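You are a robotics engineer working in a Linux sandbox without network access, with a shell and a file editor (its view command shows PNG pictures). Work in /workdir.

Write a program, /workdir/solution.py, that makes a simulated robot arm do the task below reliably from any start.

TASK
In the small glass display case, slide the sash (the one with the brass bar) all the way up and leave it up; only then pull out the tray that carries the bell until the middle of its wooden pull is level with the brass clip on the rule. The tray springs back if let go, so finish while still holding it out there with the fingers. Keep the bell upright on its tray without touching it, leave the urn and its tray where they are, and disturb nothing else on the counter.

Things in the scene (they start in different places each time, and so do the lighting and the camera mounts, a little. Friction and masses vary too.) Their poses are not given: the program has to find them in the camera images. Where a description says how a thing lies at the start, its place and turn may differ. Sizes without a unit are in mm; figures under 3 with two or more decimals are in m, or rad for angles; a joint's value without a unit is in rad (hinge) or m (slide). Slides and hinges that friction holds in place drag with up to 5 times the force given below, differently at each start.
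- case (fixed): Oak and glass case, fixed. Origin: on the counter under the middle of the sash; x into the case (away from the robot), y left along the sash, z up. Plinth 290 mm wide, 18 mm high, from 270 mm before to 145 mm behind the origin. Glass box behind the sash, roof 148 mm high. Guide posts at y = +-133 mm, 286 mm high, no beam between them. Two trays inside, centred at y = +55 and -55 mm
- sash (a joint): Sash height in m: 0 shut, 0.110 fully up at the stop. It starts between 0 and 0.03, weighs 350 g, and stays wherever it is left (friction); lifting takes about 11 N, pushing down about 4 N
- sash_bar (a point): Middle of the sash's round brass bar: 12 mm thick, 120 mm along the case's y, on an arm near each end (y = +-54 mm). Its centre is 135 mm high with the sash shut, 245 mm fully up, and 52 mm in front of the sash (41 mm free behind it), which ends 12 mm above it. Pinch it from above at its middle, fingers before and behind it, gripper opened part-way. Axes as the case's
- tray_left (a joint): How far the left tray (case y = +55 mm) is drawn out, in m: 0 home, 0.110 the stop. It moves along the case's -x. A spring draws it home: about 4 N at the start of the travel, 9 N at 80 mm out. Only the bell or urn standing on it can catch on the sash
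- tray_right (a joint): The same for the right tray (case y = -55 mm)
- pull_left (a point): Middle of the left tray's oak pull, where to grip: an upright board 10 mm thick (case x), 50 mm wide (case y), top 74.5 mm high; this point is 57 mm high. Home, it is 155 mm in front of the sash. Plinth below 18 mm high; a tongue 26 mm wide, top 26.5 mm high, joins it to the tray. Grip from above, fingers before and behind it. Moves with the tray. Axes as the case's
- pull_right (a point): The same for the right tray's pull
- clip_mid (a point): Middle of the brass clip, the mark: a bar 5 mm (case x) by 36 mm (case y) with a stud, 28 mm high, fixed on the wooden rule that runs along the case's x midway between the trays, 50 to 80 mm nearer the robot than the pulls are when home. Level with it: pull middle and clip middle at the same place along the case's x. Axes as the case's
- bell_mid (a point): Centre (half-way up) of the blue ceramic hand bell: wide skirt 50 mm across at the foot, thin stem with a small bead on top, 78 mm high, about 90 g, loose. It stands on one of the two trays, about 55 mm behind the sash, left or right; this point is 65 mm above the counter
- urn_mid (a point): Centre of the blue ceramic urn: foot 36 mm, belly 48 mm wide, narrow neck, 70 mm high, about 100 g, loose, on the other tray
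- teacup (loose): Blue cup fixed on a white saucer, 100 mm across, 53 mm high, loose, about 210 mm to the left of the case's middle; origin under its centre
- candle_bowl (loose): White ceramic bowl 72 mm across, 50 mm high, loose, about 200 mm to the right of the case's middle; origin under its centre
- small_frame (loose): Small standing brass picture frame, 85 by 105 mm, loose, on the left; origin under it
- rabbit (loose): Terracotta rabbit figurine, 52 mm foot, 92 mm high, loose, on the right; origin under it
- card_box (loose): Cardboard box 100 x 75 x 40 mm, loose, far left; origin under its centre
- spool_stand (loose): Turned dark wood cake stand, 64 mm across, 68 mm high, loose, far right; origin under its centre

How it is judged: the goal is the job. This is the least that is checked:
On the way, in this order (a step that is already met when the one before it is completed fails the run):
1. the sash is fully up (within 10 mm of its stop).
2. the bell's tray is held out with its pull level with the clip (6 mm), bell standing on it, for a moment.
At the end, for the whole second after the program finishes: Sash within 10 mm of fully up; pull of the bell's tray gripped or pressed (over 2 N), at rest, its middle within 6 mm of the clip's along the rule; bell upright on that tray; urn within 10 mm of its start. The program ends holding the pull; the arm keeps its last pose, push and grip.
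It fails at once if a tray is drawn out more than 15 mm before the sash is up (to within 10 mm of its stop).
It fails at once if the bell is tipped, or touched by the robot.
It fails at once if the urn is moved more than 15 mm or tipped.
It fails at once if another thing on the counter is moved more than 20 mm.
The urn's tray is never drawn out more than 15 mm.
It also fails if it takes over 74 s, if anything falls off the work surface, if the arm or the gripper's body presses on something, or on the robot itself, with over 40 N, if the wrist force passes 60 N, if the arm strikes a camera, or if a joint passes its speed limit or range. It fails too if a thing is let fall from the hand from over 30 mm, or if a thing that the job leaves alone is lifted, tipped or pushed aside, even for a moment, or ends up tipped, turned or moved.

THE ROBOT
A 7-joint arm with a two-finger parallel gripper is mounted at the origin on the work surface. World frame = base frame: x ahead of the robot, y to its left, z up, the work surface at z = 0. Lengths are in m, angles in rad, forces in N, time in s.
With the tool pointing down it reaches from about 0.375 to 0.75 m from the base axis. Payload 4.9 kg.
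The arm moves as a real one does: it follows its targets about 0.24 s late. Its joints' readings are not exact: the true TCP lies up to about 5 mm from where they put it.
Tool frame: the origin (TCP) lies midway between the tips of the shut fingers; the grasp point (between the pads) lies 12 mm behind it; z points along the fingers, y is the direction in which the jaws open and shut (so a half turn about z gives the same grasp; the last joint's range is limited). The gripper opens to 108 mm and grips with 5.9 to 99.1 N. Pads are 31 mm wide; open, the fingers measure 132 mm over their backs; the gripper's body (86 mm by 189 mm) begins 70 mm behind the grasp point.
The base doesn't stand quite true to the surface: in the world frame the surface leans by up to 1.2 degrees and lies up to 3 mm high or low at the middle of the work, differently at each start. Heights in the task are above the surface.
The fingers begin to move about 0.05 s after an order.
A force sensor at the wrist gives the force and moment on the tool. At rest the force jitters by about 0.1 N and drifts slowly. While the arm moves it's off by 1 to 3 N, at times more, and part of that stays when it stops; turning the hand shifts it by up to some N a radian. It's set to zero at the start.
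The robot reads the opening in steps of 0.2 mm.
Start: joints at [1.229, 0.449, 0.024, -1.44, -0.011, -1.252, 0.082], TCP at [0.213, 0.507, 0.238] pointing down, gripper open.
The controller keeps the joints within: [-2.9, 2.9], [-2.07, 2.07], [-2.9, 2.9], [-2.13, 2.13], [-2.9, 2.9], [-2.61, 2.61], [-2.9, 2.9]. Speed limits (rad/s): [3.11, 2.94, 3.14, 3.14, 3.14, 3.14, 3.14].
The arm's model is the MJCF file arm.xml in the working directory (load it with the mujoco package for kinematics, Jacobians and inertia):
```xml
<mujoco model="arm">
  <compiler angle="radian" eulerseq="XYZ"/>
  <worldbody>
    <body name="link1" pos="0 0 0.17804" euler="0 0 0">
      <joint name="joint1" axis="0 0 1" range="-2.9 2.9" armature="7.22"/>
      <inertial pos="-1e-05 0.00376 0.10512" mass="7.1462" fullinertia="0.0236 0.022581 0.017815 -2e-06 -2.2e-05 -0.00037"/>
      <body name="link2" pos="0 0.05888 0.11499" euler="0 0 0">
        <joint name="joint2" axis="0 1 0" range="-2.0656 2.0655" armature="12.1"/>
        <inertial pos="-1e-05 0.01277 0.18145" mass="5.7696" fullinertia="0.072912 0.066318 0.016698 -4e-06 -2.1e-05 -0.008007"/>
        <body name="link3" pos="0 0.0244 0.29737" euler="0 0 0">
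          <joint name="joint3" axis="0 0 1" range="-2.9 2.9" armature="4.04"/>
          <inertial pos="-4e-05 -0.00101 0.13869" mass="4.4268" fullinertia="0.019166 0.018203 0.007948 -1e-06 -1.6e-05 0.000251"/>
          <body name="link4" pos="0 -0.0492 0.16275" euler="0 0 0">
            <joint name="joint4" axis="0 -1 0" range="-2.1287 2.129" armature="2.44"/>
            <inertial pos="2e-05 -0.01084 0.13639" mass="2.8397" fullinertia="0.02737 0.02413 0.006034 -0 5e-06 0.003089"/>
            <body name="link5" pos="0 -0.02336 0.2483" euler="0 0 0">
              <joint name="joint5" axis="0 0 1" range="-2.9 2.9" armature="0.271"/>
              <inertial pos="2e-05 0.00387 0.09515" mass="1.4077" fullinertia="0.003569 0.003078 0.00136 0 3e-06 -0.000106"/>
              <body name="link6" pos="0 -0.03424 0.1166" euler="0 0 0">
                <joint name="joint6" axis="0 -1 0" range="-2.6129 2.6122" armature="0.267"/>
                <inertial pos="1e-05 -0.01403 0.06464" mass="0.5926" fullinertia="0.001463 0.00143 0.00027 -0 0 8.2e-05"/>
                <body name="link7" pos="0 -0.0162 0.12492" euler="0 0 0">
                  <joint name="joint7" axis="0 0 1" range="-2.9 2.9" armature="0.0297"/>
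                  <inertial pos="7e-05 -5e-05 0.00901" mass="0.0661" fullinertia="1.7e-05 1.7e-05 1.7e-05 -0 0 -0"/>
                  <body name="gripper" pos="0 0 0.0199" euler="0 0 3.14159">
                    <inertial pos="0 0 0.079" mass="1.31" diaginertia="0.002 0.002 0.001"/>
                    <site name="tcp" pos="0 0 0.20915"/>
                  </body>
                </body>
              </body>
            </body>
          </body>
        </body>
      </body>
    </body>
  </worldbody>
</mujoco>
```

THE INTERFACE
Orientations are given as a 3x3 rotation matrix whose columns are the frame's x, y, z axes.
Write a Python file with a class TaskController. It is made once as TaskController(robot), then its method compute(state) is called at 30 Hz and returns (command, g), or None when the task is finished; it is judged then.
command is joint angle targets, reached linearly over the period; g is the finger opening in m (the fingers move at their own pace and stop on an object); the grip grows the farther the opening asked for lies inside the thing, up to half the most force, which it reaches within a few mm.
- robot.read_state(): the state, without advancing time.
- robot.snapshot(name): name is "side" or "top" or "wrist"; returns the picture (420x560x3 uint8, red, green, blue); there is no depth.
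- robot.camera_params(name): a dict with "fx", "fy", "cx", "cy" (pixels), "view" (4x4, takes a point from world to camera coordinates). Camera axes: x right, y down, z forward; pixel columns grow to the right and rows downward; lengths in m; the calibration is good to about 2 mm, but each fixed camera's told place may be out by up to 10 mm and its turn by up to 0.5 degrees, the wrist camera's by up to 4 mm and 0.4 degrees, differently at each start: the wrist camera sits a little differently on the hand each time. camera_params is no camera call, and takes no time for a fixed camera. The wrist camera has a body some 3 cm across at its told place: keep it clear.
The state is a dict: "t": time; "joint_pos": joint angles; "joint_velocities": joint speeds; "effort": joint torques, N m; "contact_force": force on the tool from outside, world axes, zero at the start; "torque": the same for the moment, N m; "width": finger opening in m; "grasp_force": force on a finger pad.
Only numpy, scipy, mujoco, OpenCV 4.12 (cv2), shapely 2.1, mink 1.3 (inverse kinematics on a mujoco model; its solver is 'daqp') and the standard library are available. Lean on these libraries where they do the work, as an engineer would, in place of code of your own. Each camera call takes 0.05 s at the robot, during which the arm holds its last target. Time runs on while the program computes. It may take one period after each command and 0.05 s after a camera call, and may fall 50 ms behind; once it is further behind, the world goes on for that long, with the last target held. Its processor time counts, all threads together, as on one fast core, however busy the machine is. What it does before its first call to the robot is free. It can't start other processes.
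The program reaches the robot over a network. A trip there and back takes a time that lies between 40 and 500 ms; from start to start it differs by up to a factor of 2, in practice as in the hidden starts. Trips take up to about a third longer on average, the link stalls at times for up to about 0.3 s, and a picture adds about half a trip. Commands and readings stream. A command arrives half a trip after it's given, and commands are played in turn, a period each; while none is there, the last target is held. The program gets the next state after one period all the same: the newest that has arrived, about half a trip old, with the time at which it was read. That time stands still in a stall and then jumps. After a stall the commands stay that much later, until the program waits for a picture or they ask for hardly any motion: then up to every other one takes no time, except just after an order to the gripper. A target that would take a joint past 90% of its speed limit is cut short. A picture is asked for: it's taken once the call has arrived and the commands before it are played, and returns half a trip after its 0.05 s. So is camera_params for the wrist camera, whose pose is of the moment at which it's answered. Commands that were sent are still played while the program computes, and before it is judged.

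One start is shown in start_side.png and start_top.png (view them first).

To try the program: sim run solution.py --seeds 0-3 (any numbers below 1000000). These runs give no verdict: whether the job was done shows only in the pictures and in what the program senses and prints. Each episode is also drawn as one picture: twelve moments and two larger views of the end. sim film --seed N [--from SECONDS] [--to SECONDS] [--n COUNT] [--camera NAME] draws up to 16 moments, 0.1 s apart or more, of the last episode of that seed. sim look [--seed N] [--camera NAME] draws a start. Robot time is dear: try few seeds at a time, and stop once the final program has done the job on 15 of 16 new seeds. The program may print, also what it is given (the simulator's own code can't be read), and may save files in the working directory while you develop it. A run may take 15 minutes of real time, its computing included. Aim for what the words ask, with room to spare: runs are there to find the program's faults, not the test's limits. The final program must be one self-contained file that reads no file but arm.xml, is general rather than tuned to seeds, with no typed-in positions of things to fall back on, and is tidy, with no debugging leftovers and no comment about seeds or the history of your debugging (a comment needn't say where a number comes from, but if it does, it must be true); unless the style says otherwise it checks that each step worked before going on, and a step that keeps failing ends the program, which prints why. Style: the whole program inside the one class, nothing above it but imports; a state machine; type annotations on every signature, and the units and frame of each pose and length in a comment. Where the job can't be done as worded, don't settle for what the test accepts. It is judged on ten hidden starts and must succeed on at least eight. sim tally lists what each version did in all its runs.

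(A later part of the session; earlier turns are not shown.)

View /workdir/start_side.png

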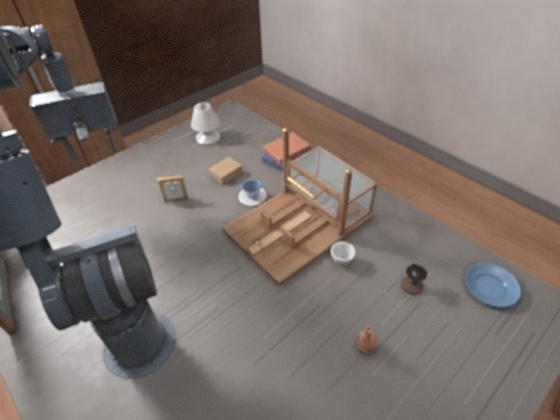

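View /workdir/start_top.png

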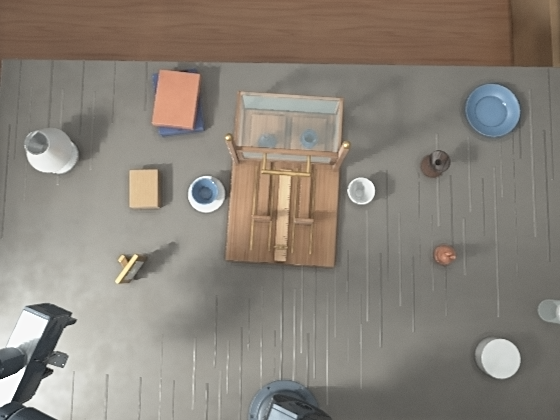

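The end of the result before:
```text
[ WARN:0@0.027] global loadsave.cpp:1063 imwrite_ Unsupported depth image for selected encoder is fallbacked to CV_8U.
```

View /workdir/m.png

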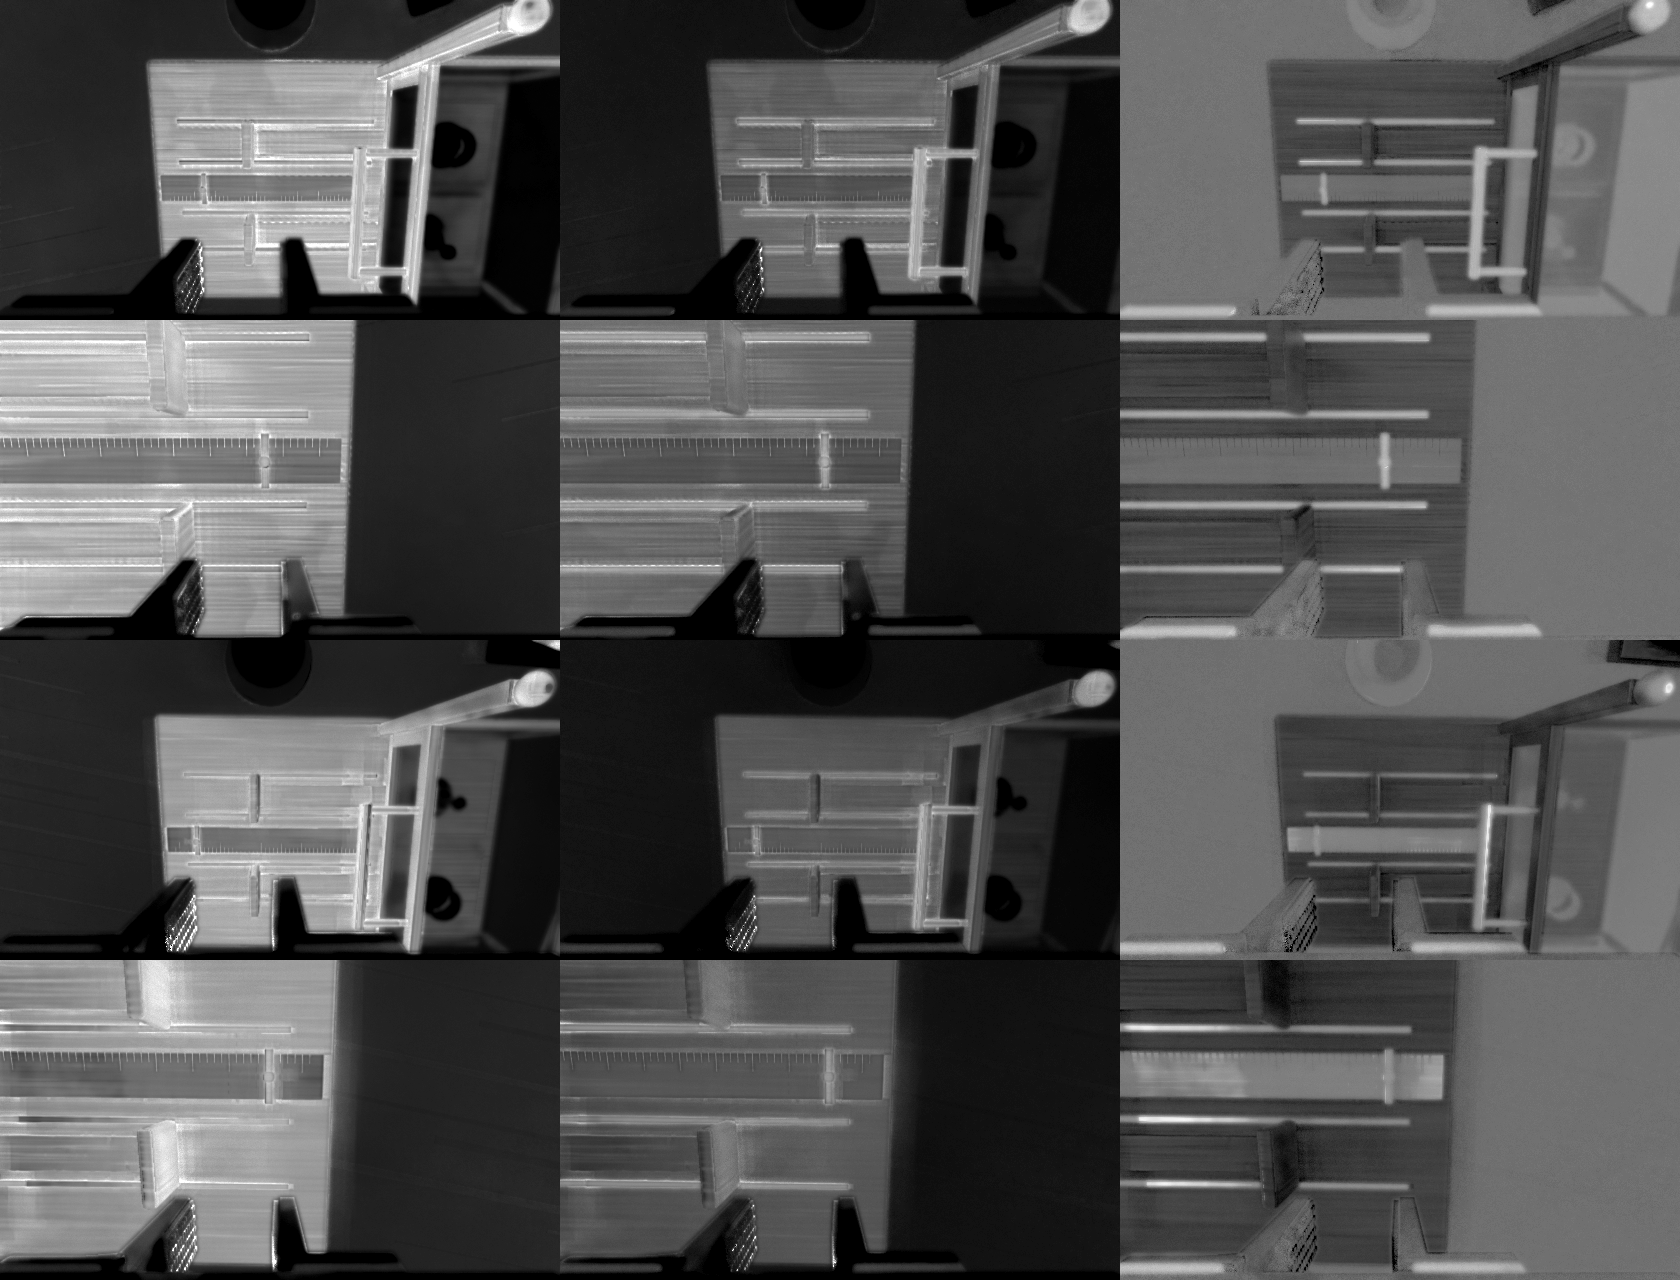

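```bash
cd /workdir; cat > vis.py <<'E'
import cv2,numpy as np,pickle,sys,time
from scipy.spatial.transform import Rotation
from scipy.optimize import least_squares
from scipy import ndimage
np.set_printoptions(precision=2,suppress=True)
def pose(R,p):
    T=np.eye(4);T[:3,:3]=R;T[:3,3]=p;return T
def nudge(v): return pose(Rotation.from_rotvec(v[3:6]).as_matrix(),v[:3])
def chans(im):
    r,g,b=cv2.GaussianBlur(im.astype(np.float32),(0,0),0.8).transpose(2,0,1)
    s=r+g+b+1
    return dict(warm=(r-b)/(r+b+1),brass=(2*g-r-b)/s,yellow=(g-b)/s)
def proj(K,V,P):
    c=(P@V[:3,:3].T+V[:3,3])@K.T; return c[...,:2]/c[...,2:]
def samp(ch,px): return ndimage.map_coordinates(ch,[px[...,1],px[...,0]],order=1,cval=np.nan)
def handmask(K,mount,w):
    m=np.zeros((420,560),np.uint8); m[290:]=1
    for s in(-1,1):
        P=np.array([[x,s*(w/2+y),z] for x in(-.016,.016) for y,z in((-.004,.004),(.014,.004),(-.004,-.08),(.022,-.08))])
        cv2.fillConvexPoly(m,cv2.convexHull(proj(K,np.linalg.inv(mount),P).astype(np.int32)),1)
    return m
EDGES=[((-.27,-.135,.018),(-.27,.135,.018),(-1,0,0)),((-.26,.145,.018),(-.04,.145,.018),(0,1,0)),((-.26,-.145,.018),(-.04,-.145,.018),(0,-1,0))]
def edges(v,K,V,reach):
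    out=[]
    for a,b,o in EDGES:
        P=np.linspace(a,b,40); px=proj(K,V,P); t=px[-1]-px[0]; n=np.array([-t[1],t[0]])/np.linalg.norm(t)
        n*=np.sign(n@(proj(K,V,P[0]+0.01*np.array(o))-px[0]))
        s=np.arange(-reach-4,reach+4.01,0.25)
        pr=samp(v['warm'],px[:,None]+s[:,None]*n)
        g=-ndimage.gaussian_filter1d(pr,4,axis=1,order=1,truncate=3)*4
        g=np.nan_to_num(g); k=g.argmax(1); ok=g.max(1)>0.015
        out.append((P[ok],(px+s[k,None]*n)[ok],np.tile(n,(ok.sum(),1))))
    return [np.vstack(x) for x in zip(*out)]
def barscan(v,K,V):
    hs=np.arange(-0.01,0.125,0.0005); ys=np.linspace(-.042,.042,15)
    P=np.stack(np.broadcast_arrays(-.052,ys[None],.135+hs[:,None]),-1)
    cam=np.linalg.inv(V)[:3,3]; d=np.cross(P-cam,[0,1,0]); d/=np.linalg.norm(d,axis=-1,keepdims=True)
    f=lambda o:samp(v['brass'],proj(K,V,P+o*d))
    ins=np.mean([f(o) for o in np.linspace(-.005,.005,5)],0); out=np.mean([f(o) for o in(-.009,-.007,.007,.009)],0)
    return hs,np.nan_to_num(ins-out).mean(1)
def clipscan(v,K,V):
    xs=np.arange(-.250,-.190,0.00025); ys=np.r_[-.012:-.0049:.001,.005:.0121:.001]
    P=np.stack(np.broadcast_arrays(xs[:,None],ys[None],.026),-1)
    f=lambda o:samp(v['yellow'],proj(K,V,P+[o,0,0]))
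    ins=np.mean([f(o) for o in np.linspace(-.002,.002,5)],0); out=np.mean([f(o) for o in(-.006,-.0045,.0045,.006)],0)
    return xs,np.nan_to_num(ins-out).mean(1)
def load(f):
    D=pickle.load(open(f,'rb')); S=D['shots']; p=S[0]['p']
    K=np.array([[p['fx'],0,p['cx']],[0,p['fy'],p['cy']],[0,0,1]]); M0=np.linalg.inv(p['view']@S[0]['T'])
    for s in S:
        m=handmask(K,M0,s['w']); s.update({k:np.where(m,np.nan,c) for k,c in chans(s['im']).items()})
    return D,S,K,M0
def fit(S,K,C0,M0):
    x=np.zeros(12); sig=np.r_[.02,.02,.005,.015,.015,.05,[.0025]*3,[.004]*3]
    Vf=lambda x,s:np.linalg.inv(s['T']@M0@nudge(x[6:]))@C0@nudge(x)
    for reach in(28,8,4):
        ob=[edges(s,K,Vf(x,s),reach) for s in S]
        def res(x): return np.concatenate([((proj(K,Vf(x,s),P)-px)*n).sum(1) for s,(P,px,n) in zip(S,ob)]+[x/sig*2])
        def loss(z):
            r=np.vstack([np.log1p(z),1/(1+z),-1/(1+z)**2]); r[:,-12:]=[z[-12:],np.ones(12),np.zeros(12)]; return r
        r=least_squares(res,x,loss=loss,f_scale=reach/6,x_scale=sig); x=r.x
        e=r.fun[:-12]; print(reach,len(e),np.median(abs(e)).round(2),(abs(e)<1).mean().round(2),x[:3]*1e3,np.degrees(x[3:6]),x[6:9]*1e3,np.degrees(x[9:]))
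    return C0@nudge(x),M0@nudge(x[6:]),ob
if __name__=='__main__':
  ims=[]
  for f in sys.argv[1:]:
    D,S,K,M0=load(f); t=time.time()
    fit(S,K,D['case'],M0)
    C,M,ob=fit(S[:3],K,D['case'],M0); print(time.time()-t)
    for s in S:
        V=np.linalg.inv(s['T']@M)@C
        h,sc=barscan(s,K,V); x,cs=clipscan(s,K,V); P,px,n=edges(s,K,V,6); e=((proj(K,V,P)-px)*n).sum(1)
        print(s['name'],'bar %.1f %.3f clip %.2f %.3f'%(h[sc.argmax()]*1e3,sc.max(),x[cs.argmax()]*1e3,cs.max()),[np.round(np.median(e[m]),2) for m in (P[:,0]<-.269,P[:,1]>.144,P[:,1]<-.144) if m.any()])
        if s['name'] in('hiL','hi0','hiR'):
            i=s['im'][...,::-1].copy(); i[np.isnan(s['warm'])]//=2
            for q in px: cv2.circle(i,tuple(q.round().astype(int)),1,(0,255,0),-1)
            for q in proj(K,V,np.array([[-.155+a,y+b,.0745] for a in(-.005,.005) for b in(-.025,.025) for y in(-.055,.055)]+[[-.052,y,.135+h[sc.argmax()]] for y in(-.06,.06)])): cv2.circle(i,tuple(q.round().astype(int)),1,(255,0,0),-1)
            ims.append(i)
  cv2.imwrite('m.png',np.vstack([np.hstack(ims[k:k+3]) for k in range(0,len(ims),3)]))
E
python vis.py d/e_*.pkl
```

View /workdir/m.png

```text
28 502 0.38 0.86 [  7.   -23.56  -0.15] [-0.07  1.37 -0.66] [ 6.19 -2.28 -3.09] [ 0.07 -0.3   0.08]
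8 496 0.31 0.93 [  6.84 -23.73   0.24] [-0.1   1.45 -0.67] [ 5.93 -2.41 -3.57] [ 0.05 -0.27  0.1 ]
4 497 0.3 0.92 [  6.83 -23.84   0.76] [-0.06  1.36 -0.7 ] [ 5.67 -2.28 -3.68] [ 0.06 -0.24  0.11]
28 258 0.3 0.85 [  6.74 -23.24  -1.79] [-0.17  1.21 -0.48] [ 2.38 -1.82 -0.9 ] [0.16 0.13 0.  ]
8 254 0.23 0.95 [  6.5  -23.41  -1.59] [-0.28  1.17 -0.49] [ 2.35 -1.83 -0.85] [0.18 0.14 0.  ]
4 254 0.23 0.92 [  6.47 -23.59  -0.89] [-0.22  0.94 -0.53] [ 2.33 -1.86 -0.68] [0.18 0.14 0.  ]
0.12089347839355469
hiL bar 21.0 0.059 clip -227.00 0.021 [np.float64(0.0), np.float64(0.0)]
hi0 bar 35.5 0.067 clip -226.75 0.001 [np.float64(-0.25), np.float64(0.0), np.float64(-0.12)]
hiR bar 20.0 0.079 clip -226.00 0.020 [np.float64(0.25), np.float64(0.25), np.float64(0.0)]
midR bar 15.5 0.072 clip -224.00 0.022 [np.float64(1.5), np.float64(1.5)]
lowR bar -10.0 0.000 clip -222.50 0.027 [np.float64(3.5)]
leanR bar 19.0 0.044 clip -222.50 0.029 [np.float64(4.75), np.float64(-0.5)]
overR bar -10.0 0.044 clip -227.25 0.015 [np.float64(-0.25), np.float64(-0.25), np.float64(-0.38)]
28 487 0.44 0.92 [ 0.51 -6.   11.71] [ 0.18 -0.41 -0.22] [ 0.34 -3.64 -3.5 ] [-0.16  0.07  0.07]
8 483 0.43 0.91 [ 0.67 -6.12 11.67] [ 0.25 -0.39 -0.3 ] [ 0.11 -3.26 -3.07] [-0.09  0.08  0.13]
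4 483 0.46 0.87 [ 0.69 -6.   10.16] [ 0.19 -0.12 -0.28] [ 0.12 -2.66 -2.45] [-0.01  0.08  0.13]
28 249 0.34 0.92 [ 0.31 -6.15  7.1 ] [-0.34 -0.19 -0.19] [ 0.33 -2.42  1.24] [0.06 0.09 0.02]
8 247 0.3 0.93 [ 0.46 -6.28  7.45] [ 0.05 -0.15 -0.24] [ 0.4  -2.24  1.38] [0.11 0.07 0.01]
4 247 0.25 0.94 [ 0.51 -6.27  7.29] [ 0.13 -0.02 -0.24] [ 0.46 -2.15  1.36] [0.12 0.05 0.01]
0.12483716011047363
hiL bar 18.0 0.059 clip -209.75 0.027 [np.float64(-0.25), np.float64(0.0)]
hi0 bar -10.0 0.055 clip -210.25 0.015 [np.float64(0.25), np.float64(-0.25), np.float64(-0.25)]
hiR bar 13.0 0.057 clip -210.00 0.026 [np.float64(0.0), np.float64(2.75), np.float64(0.13)]
midR bar 12.0 0.061 clip -210.00 0.030 [np.float64(0.5), np.float64(2.25)]
lowR bar -10.0 0.000 clip -210.75 0.045 [np.float64(0.25)]
leanR bar 15.5 0.038 clip -209.50 0.048 [np.float64(3.5)]
overR bar 23.5 0.045 clip -207.25 0.033 [np.float64(1.25), np.float64(0.25), np.float64(0.5)]
```

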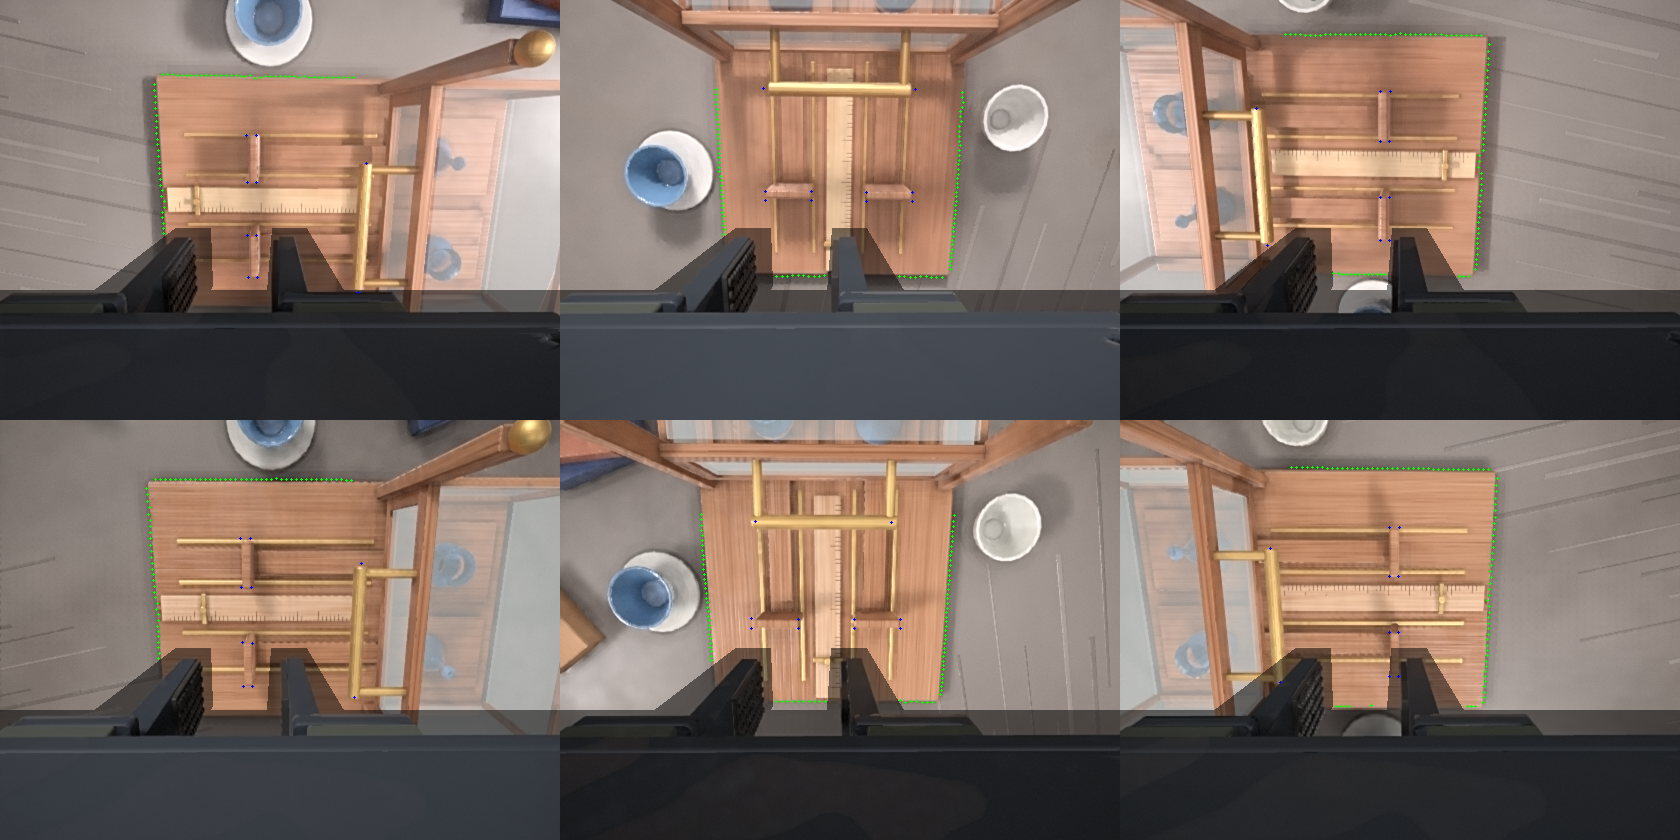

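```bash
cd /workdir; cat > t1.py <<'E'
from vis import *
ims=[]
for f in sys.argv[1:]:
    D,S,K,M0=load(f); C,M,ob=fit(S[:3],K,D['case'],M0)
    row=[]
    for s in (S[0],S[1],S[2]):
        V=np.linalg.inv(s['T']@M)@C
        G=np.array([[.0005,0,-.29],[0,-.0005,.16],[0,0,.018],[0,0,1]])
        w=cv2.warpPerspective(s['im'][...,::-1],K@V[:3]@G,(600,640),flags=cv2.INTER_CUBIC|cv2.WARP_INVERSE_MAP)
        for x in(-.27,-.155,-.04): w[::4,int(round((x+.29)/.0005))]=(255,0,0)
        for y in(-.145,-.015,.015,.145,.026,-.026,.084,-.084): w[int(round((.16-y)/.0005)),::6]=(255,0,0)
        row.append(w)
    ims.append(np.hstack(row))
cv2.imwrite('m.png',np.vstack(ims))
E
python t1.py d/e_*.pkl >/dev/null
```

View /workdir/m.png

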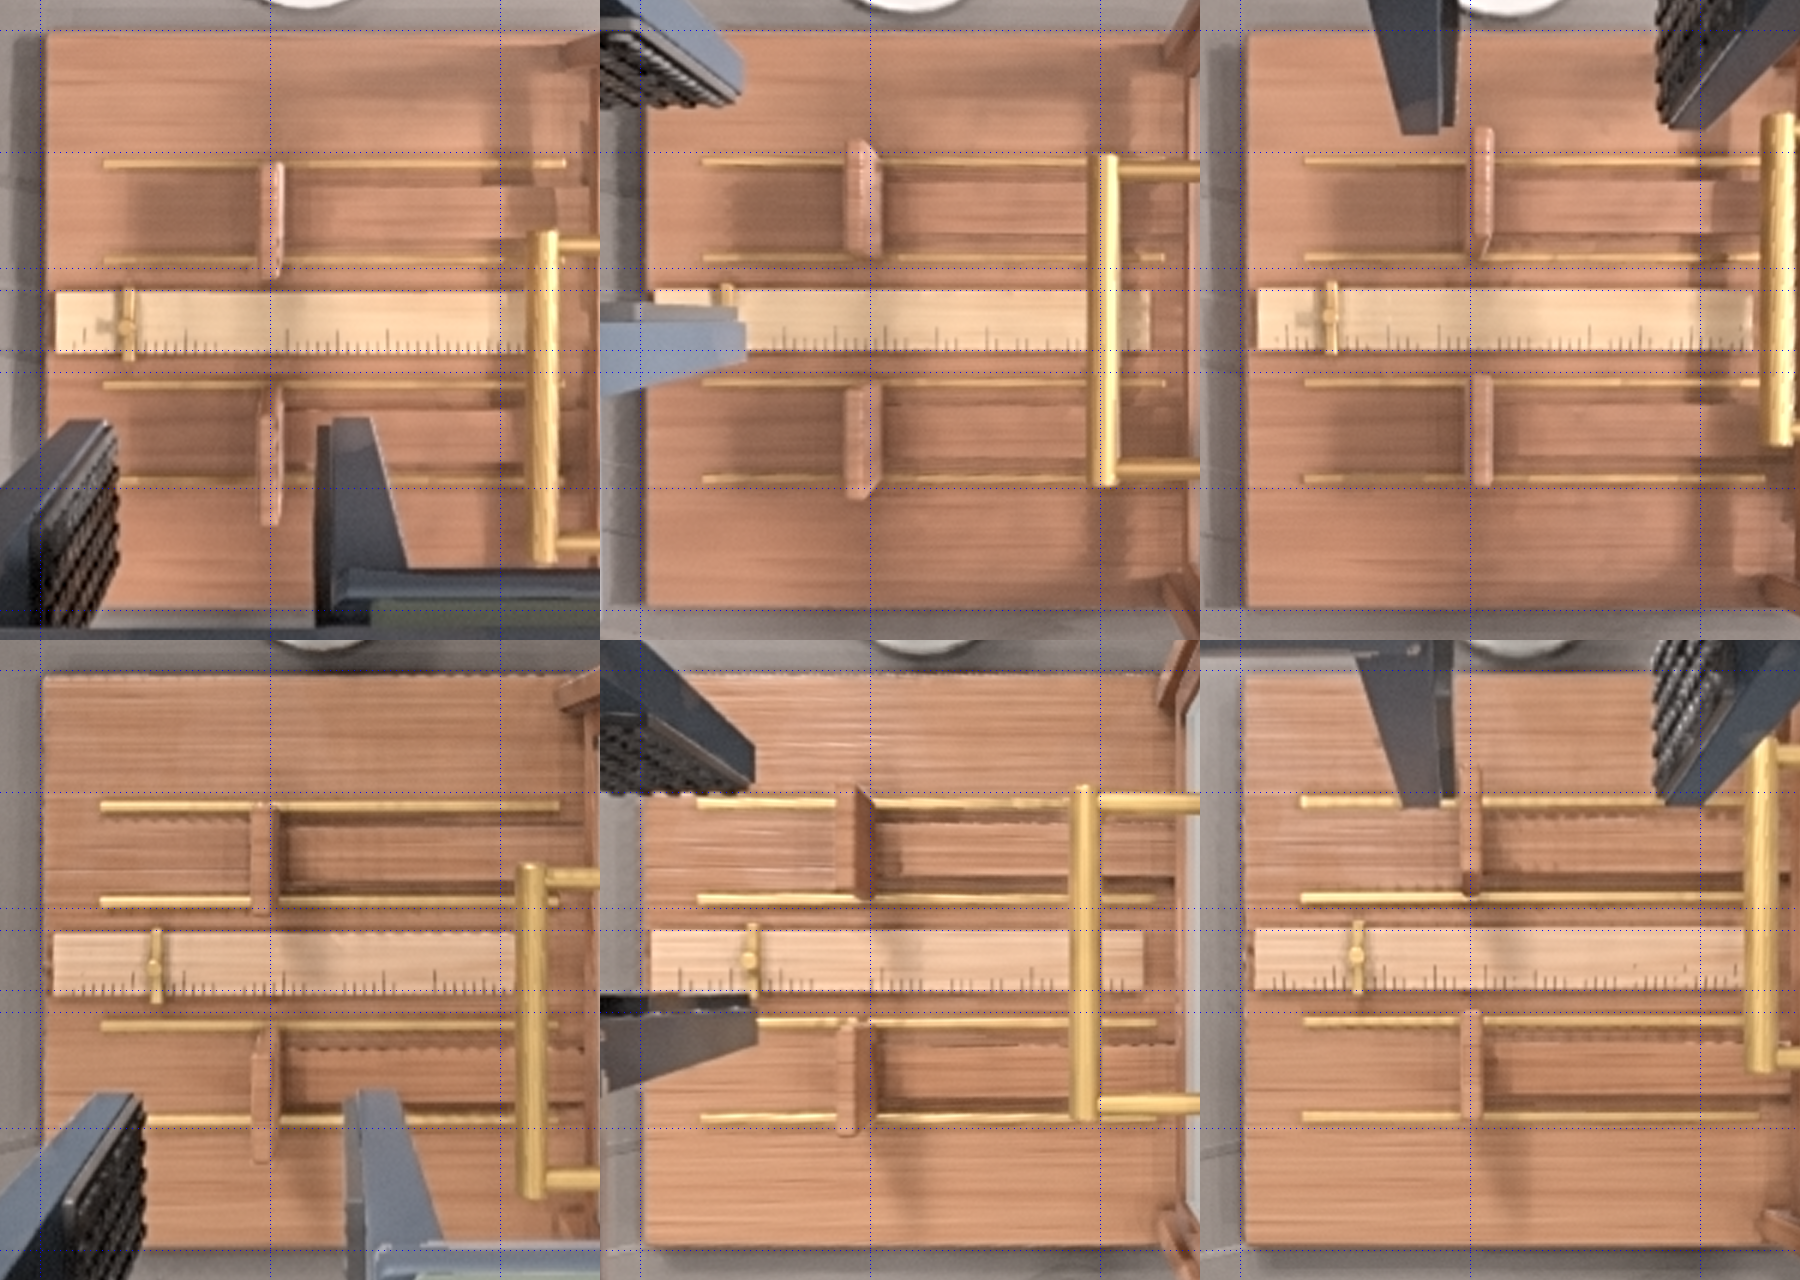

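```bash
cd /workdir; python - <<'E'
s=open('vis.py').read()
s=s.replace("warm=(r-b)/(r+b+1),brass=(2*g-r-b)/s,","warm=(r-b)/255,brass=(2*g-r-b)/255,")
a=s.index('EDGES=');b=s.index('def barscan')
s=s[:a]+'''EDGES=[((-.27,-.135,.018),(-.27,.135,.018),(-1,0,0),0),((-.26,.145,.018),(-.04,.145,.018),(0,1,0),0),((-.26,-.145,.018),(-.04,-.145,.018),(0,-1,0),0)]+[((-.235,y,.019),(-.07,y,.019),(0,1,0),1) for y in(-.079,-.031,.031,.079)]
def edges(v,K,V,reach):
    out=[]
    for a,b,o,ridge in EDGES:
        if ridge and reach>10: continue
        P=np.linspace(a,b,20 if ridge else 40); px=proj(K,V,P); t=px[-1]-px[0]; n=np.array([-t[1],t[0]])/np.linalg.norm(t)
        n*=np.sign(n@(proj(K,V,P[0]+0.01*np.array(o))-px[0]))
        s=np.arange(-reach-(6 if ridge else 3),reach+(6.01 if ridge else 3.01),0.25)
        pr=samp(v['brass' if ridge else 'warm'],px[:,None]+s[:,None]*n)
        g=-ndimage.gaussian_filter1d(pr,8,axis=1,order=2,truncate=4,mode='nearest')*64 if ridge else -ndimage.gaussian_filter1d(pr,4,axis=1,order=1,truncate=3)*4
        g=np.nan_to_num(g)*(abs(s)<=reach); k=g.argmax(1); ok=(g.max(1)>0.015)&np.isfinite(pr[:,abs(s)<6]).all(1)
        out.append((P[ok],(px+s[k,None]*n)[ok],np.tile(n,(ok.sum(),1))))
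    return [np.vstack(x) for x in zip(*out)]
'''+s[b:]
s=s.replace("[np.round(np.median(e[m]),2) for m in (P[:,0]<-.269,P[:,1]>.144,P[:,1]<-.144) if m.any()]","np.array([np.median(e[m]) if m.any() else np.nan for m in [P[:,0]<-.269]+[P[:,1]==y for y in(.145,-.145,.079,.031,-.031,-.079)]])")
open('vis.py','w').write(s)
E
python vis.py d/e_*.pkl; python t1.py d/e_*.pkl >/dev/null
```

View /workdir/m.png

```text
28 465 0.16 0.98 [  8.57 -23.4   -1.58] [ 0.05  0.77 -0.59] [ 5.12 -1.86 -2.79] [ 0.17 -0.15 -0.11]
8 892 0.25 0.98 [  8.96 -23.3   -0.16] [ 0.28  0.9  -0.44] [ 4.74 -4.08 -3.53] [-0.09 -0.09 -0.23]
4 892 0.24 0.98 [  8.95 -23.37   0.09] [ 0.32  0.84 -0.48] [ 4.63 -3.96 -3.51] [-0.07 -0.08 -0.2 ]
28 233 0.11 0.97 [  8.39 -23.68  -2.71] [-0.03  0.46 -0.65] [ 2.28 -1.96 -1.17] [0.19 0.16 0.01]
8 425 0.19 1.0 [  8.46 -23.94  -2.31] [ 0.04  0.57 -0.64] [ 2.21 -2.16 -1.12] [0.19 0.18 0.02]
4 426 0.22 1.0 [  8.38 -23.95  -2.24] [ 0.05  0.49 -0.65] [ 2.3  -2.15 -1.1 ] [0.18 0.18 0.01]
0.16967535018920898
hiL bar 20.5 0.098 clip -229.00 0.021 [0.   0.    nan 0.   0.25 0.75 0.75]
hi0 bar 33.0 0.126 clip -229.25 0.001 [ 0.    0.25  0.25 -0.5  -0.25  0.25  0.5 ]
hiR bar 20.0 0.140 clip -228.50 0.020 [ 0.    0.5   0.   -0.5  -0.25  0.25  0.5 ]
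midR bar 17.0 0.138 clip -226.25 0.022 [ 0.75   nan  0.5  -1.25 -1.   -0.25  0.  ]
lowR bar -10.0 0.000 clip -224.25 0.027 [ 2.     nan   nan -2.25 -1.5  -0.38   nan]
leanR bar 17.5 0.091 clip -224.50 0.029 [ 2.75 -1.     nan -3.   -2.5  -1.25   nan]
overR bar -10.0 0.117 clip -230.50 0.015 [-1.   -0.25  0.5  -1.   -0.75 -0.5  -0.25]
28 476 0.14 1.0 [ 0.27 -6.02  4.25] [ 0.42  0.03 -0.11] [ 0.34 -3.02 -2.84] [ 0.06  0.09 -0.01]
8 929 0.26 0.98 [ 1.01 -5.99  6.8 ] [ 0.53 -0.01 -0.07] [-0.4  -4.71 -3.11] [-0.11  0.19 -0.04]
4 928 0.23 0.95 [ 0.96 -6.    6.38] [ 0.54  0.01 -0.1 ] [-0.3  -4.47 -2.87] [-0.08  0.17 -0.03]
28 239 0.07 1.0 [ 0.33 -6.34  2.06] [ 0.36 -0.04 -0.17] [ 0.64 -2.56 -0.09] [0.17 0.07 0.01]
8 435 0.21 1.0 [ 0.79 -6.45  2.99] [ 0.37  0.04 -0.21] [ 0.91 -2.8   0.09] [0.18 0.05 0.01]
4 435 0.21 1.0 [ 0.7  -6.44  2.88] [ 0.38  0.01 -0.21] [ 0.88 -2.76  0.07] [0.18 0.05 0.01]
0.15862083435058594
hiL bar 22.5 0.097 clip -210.50 0.026 [0.   0.    nan 0.   0.   0.5  0.75]
hi0 bar 14.0 0.104 clip -210.50 0.015 [ 0.25  0.25  0.25 -0.5  -0.25 -0.13  0.25]
hiR bar 16.0 0.098 clip -211.25 0.026 [-0.25   nan  0.   -0.5  -0.5   0.    0.5 ]
midR bar 16.5 0.103 clip -211.00 0.029 [-0.25   nan  1.   -1.5  -1.12 -0.75 -0.25]
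lowR bar -10.0 0.000 clip -211.25 0.044 [-1.     nan   nan -3.   -2.25 -1.5  -0.5 ]
leanR bar 20.0 0.068 clip -210.25 0.047 [ 1.     nan   nan -3.   -2.25 -1.75 -1.25]
overR bar 33.0 0.080 clip -210.00 0.032 [ 0.    0.75  0.5  -0.75 -0.25 -0.25 -0.25]
```

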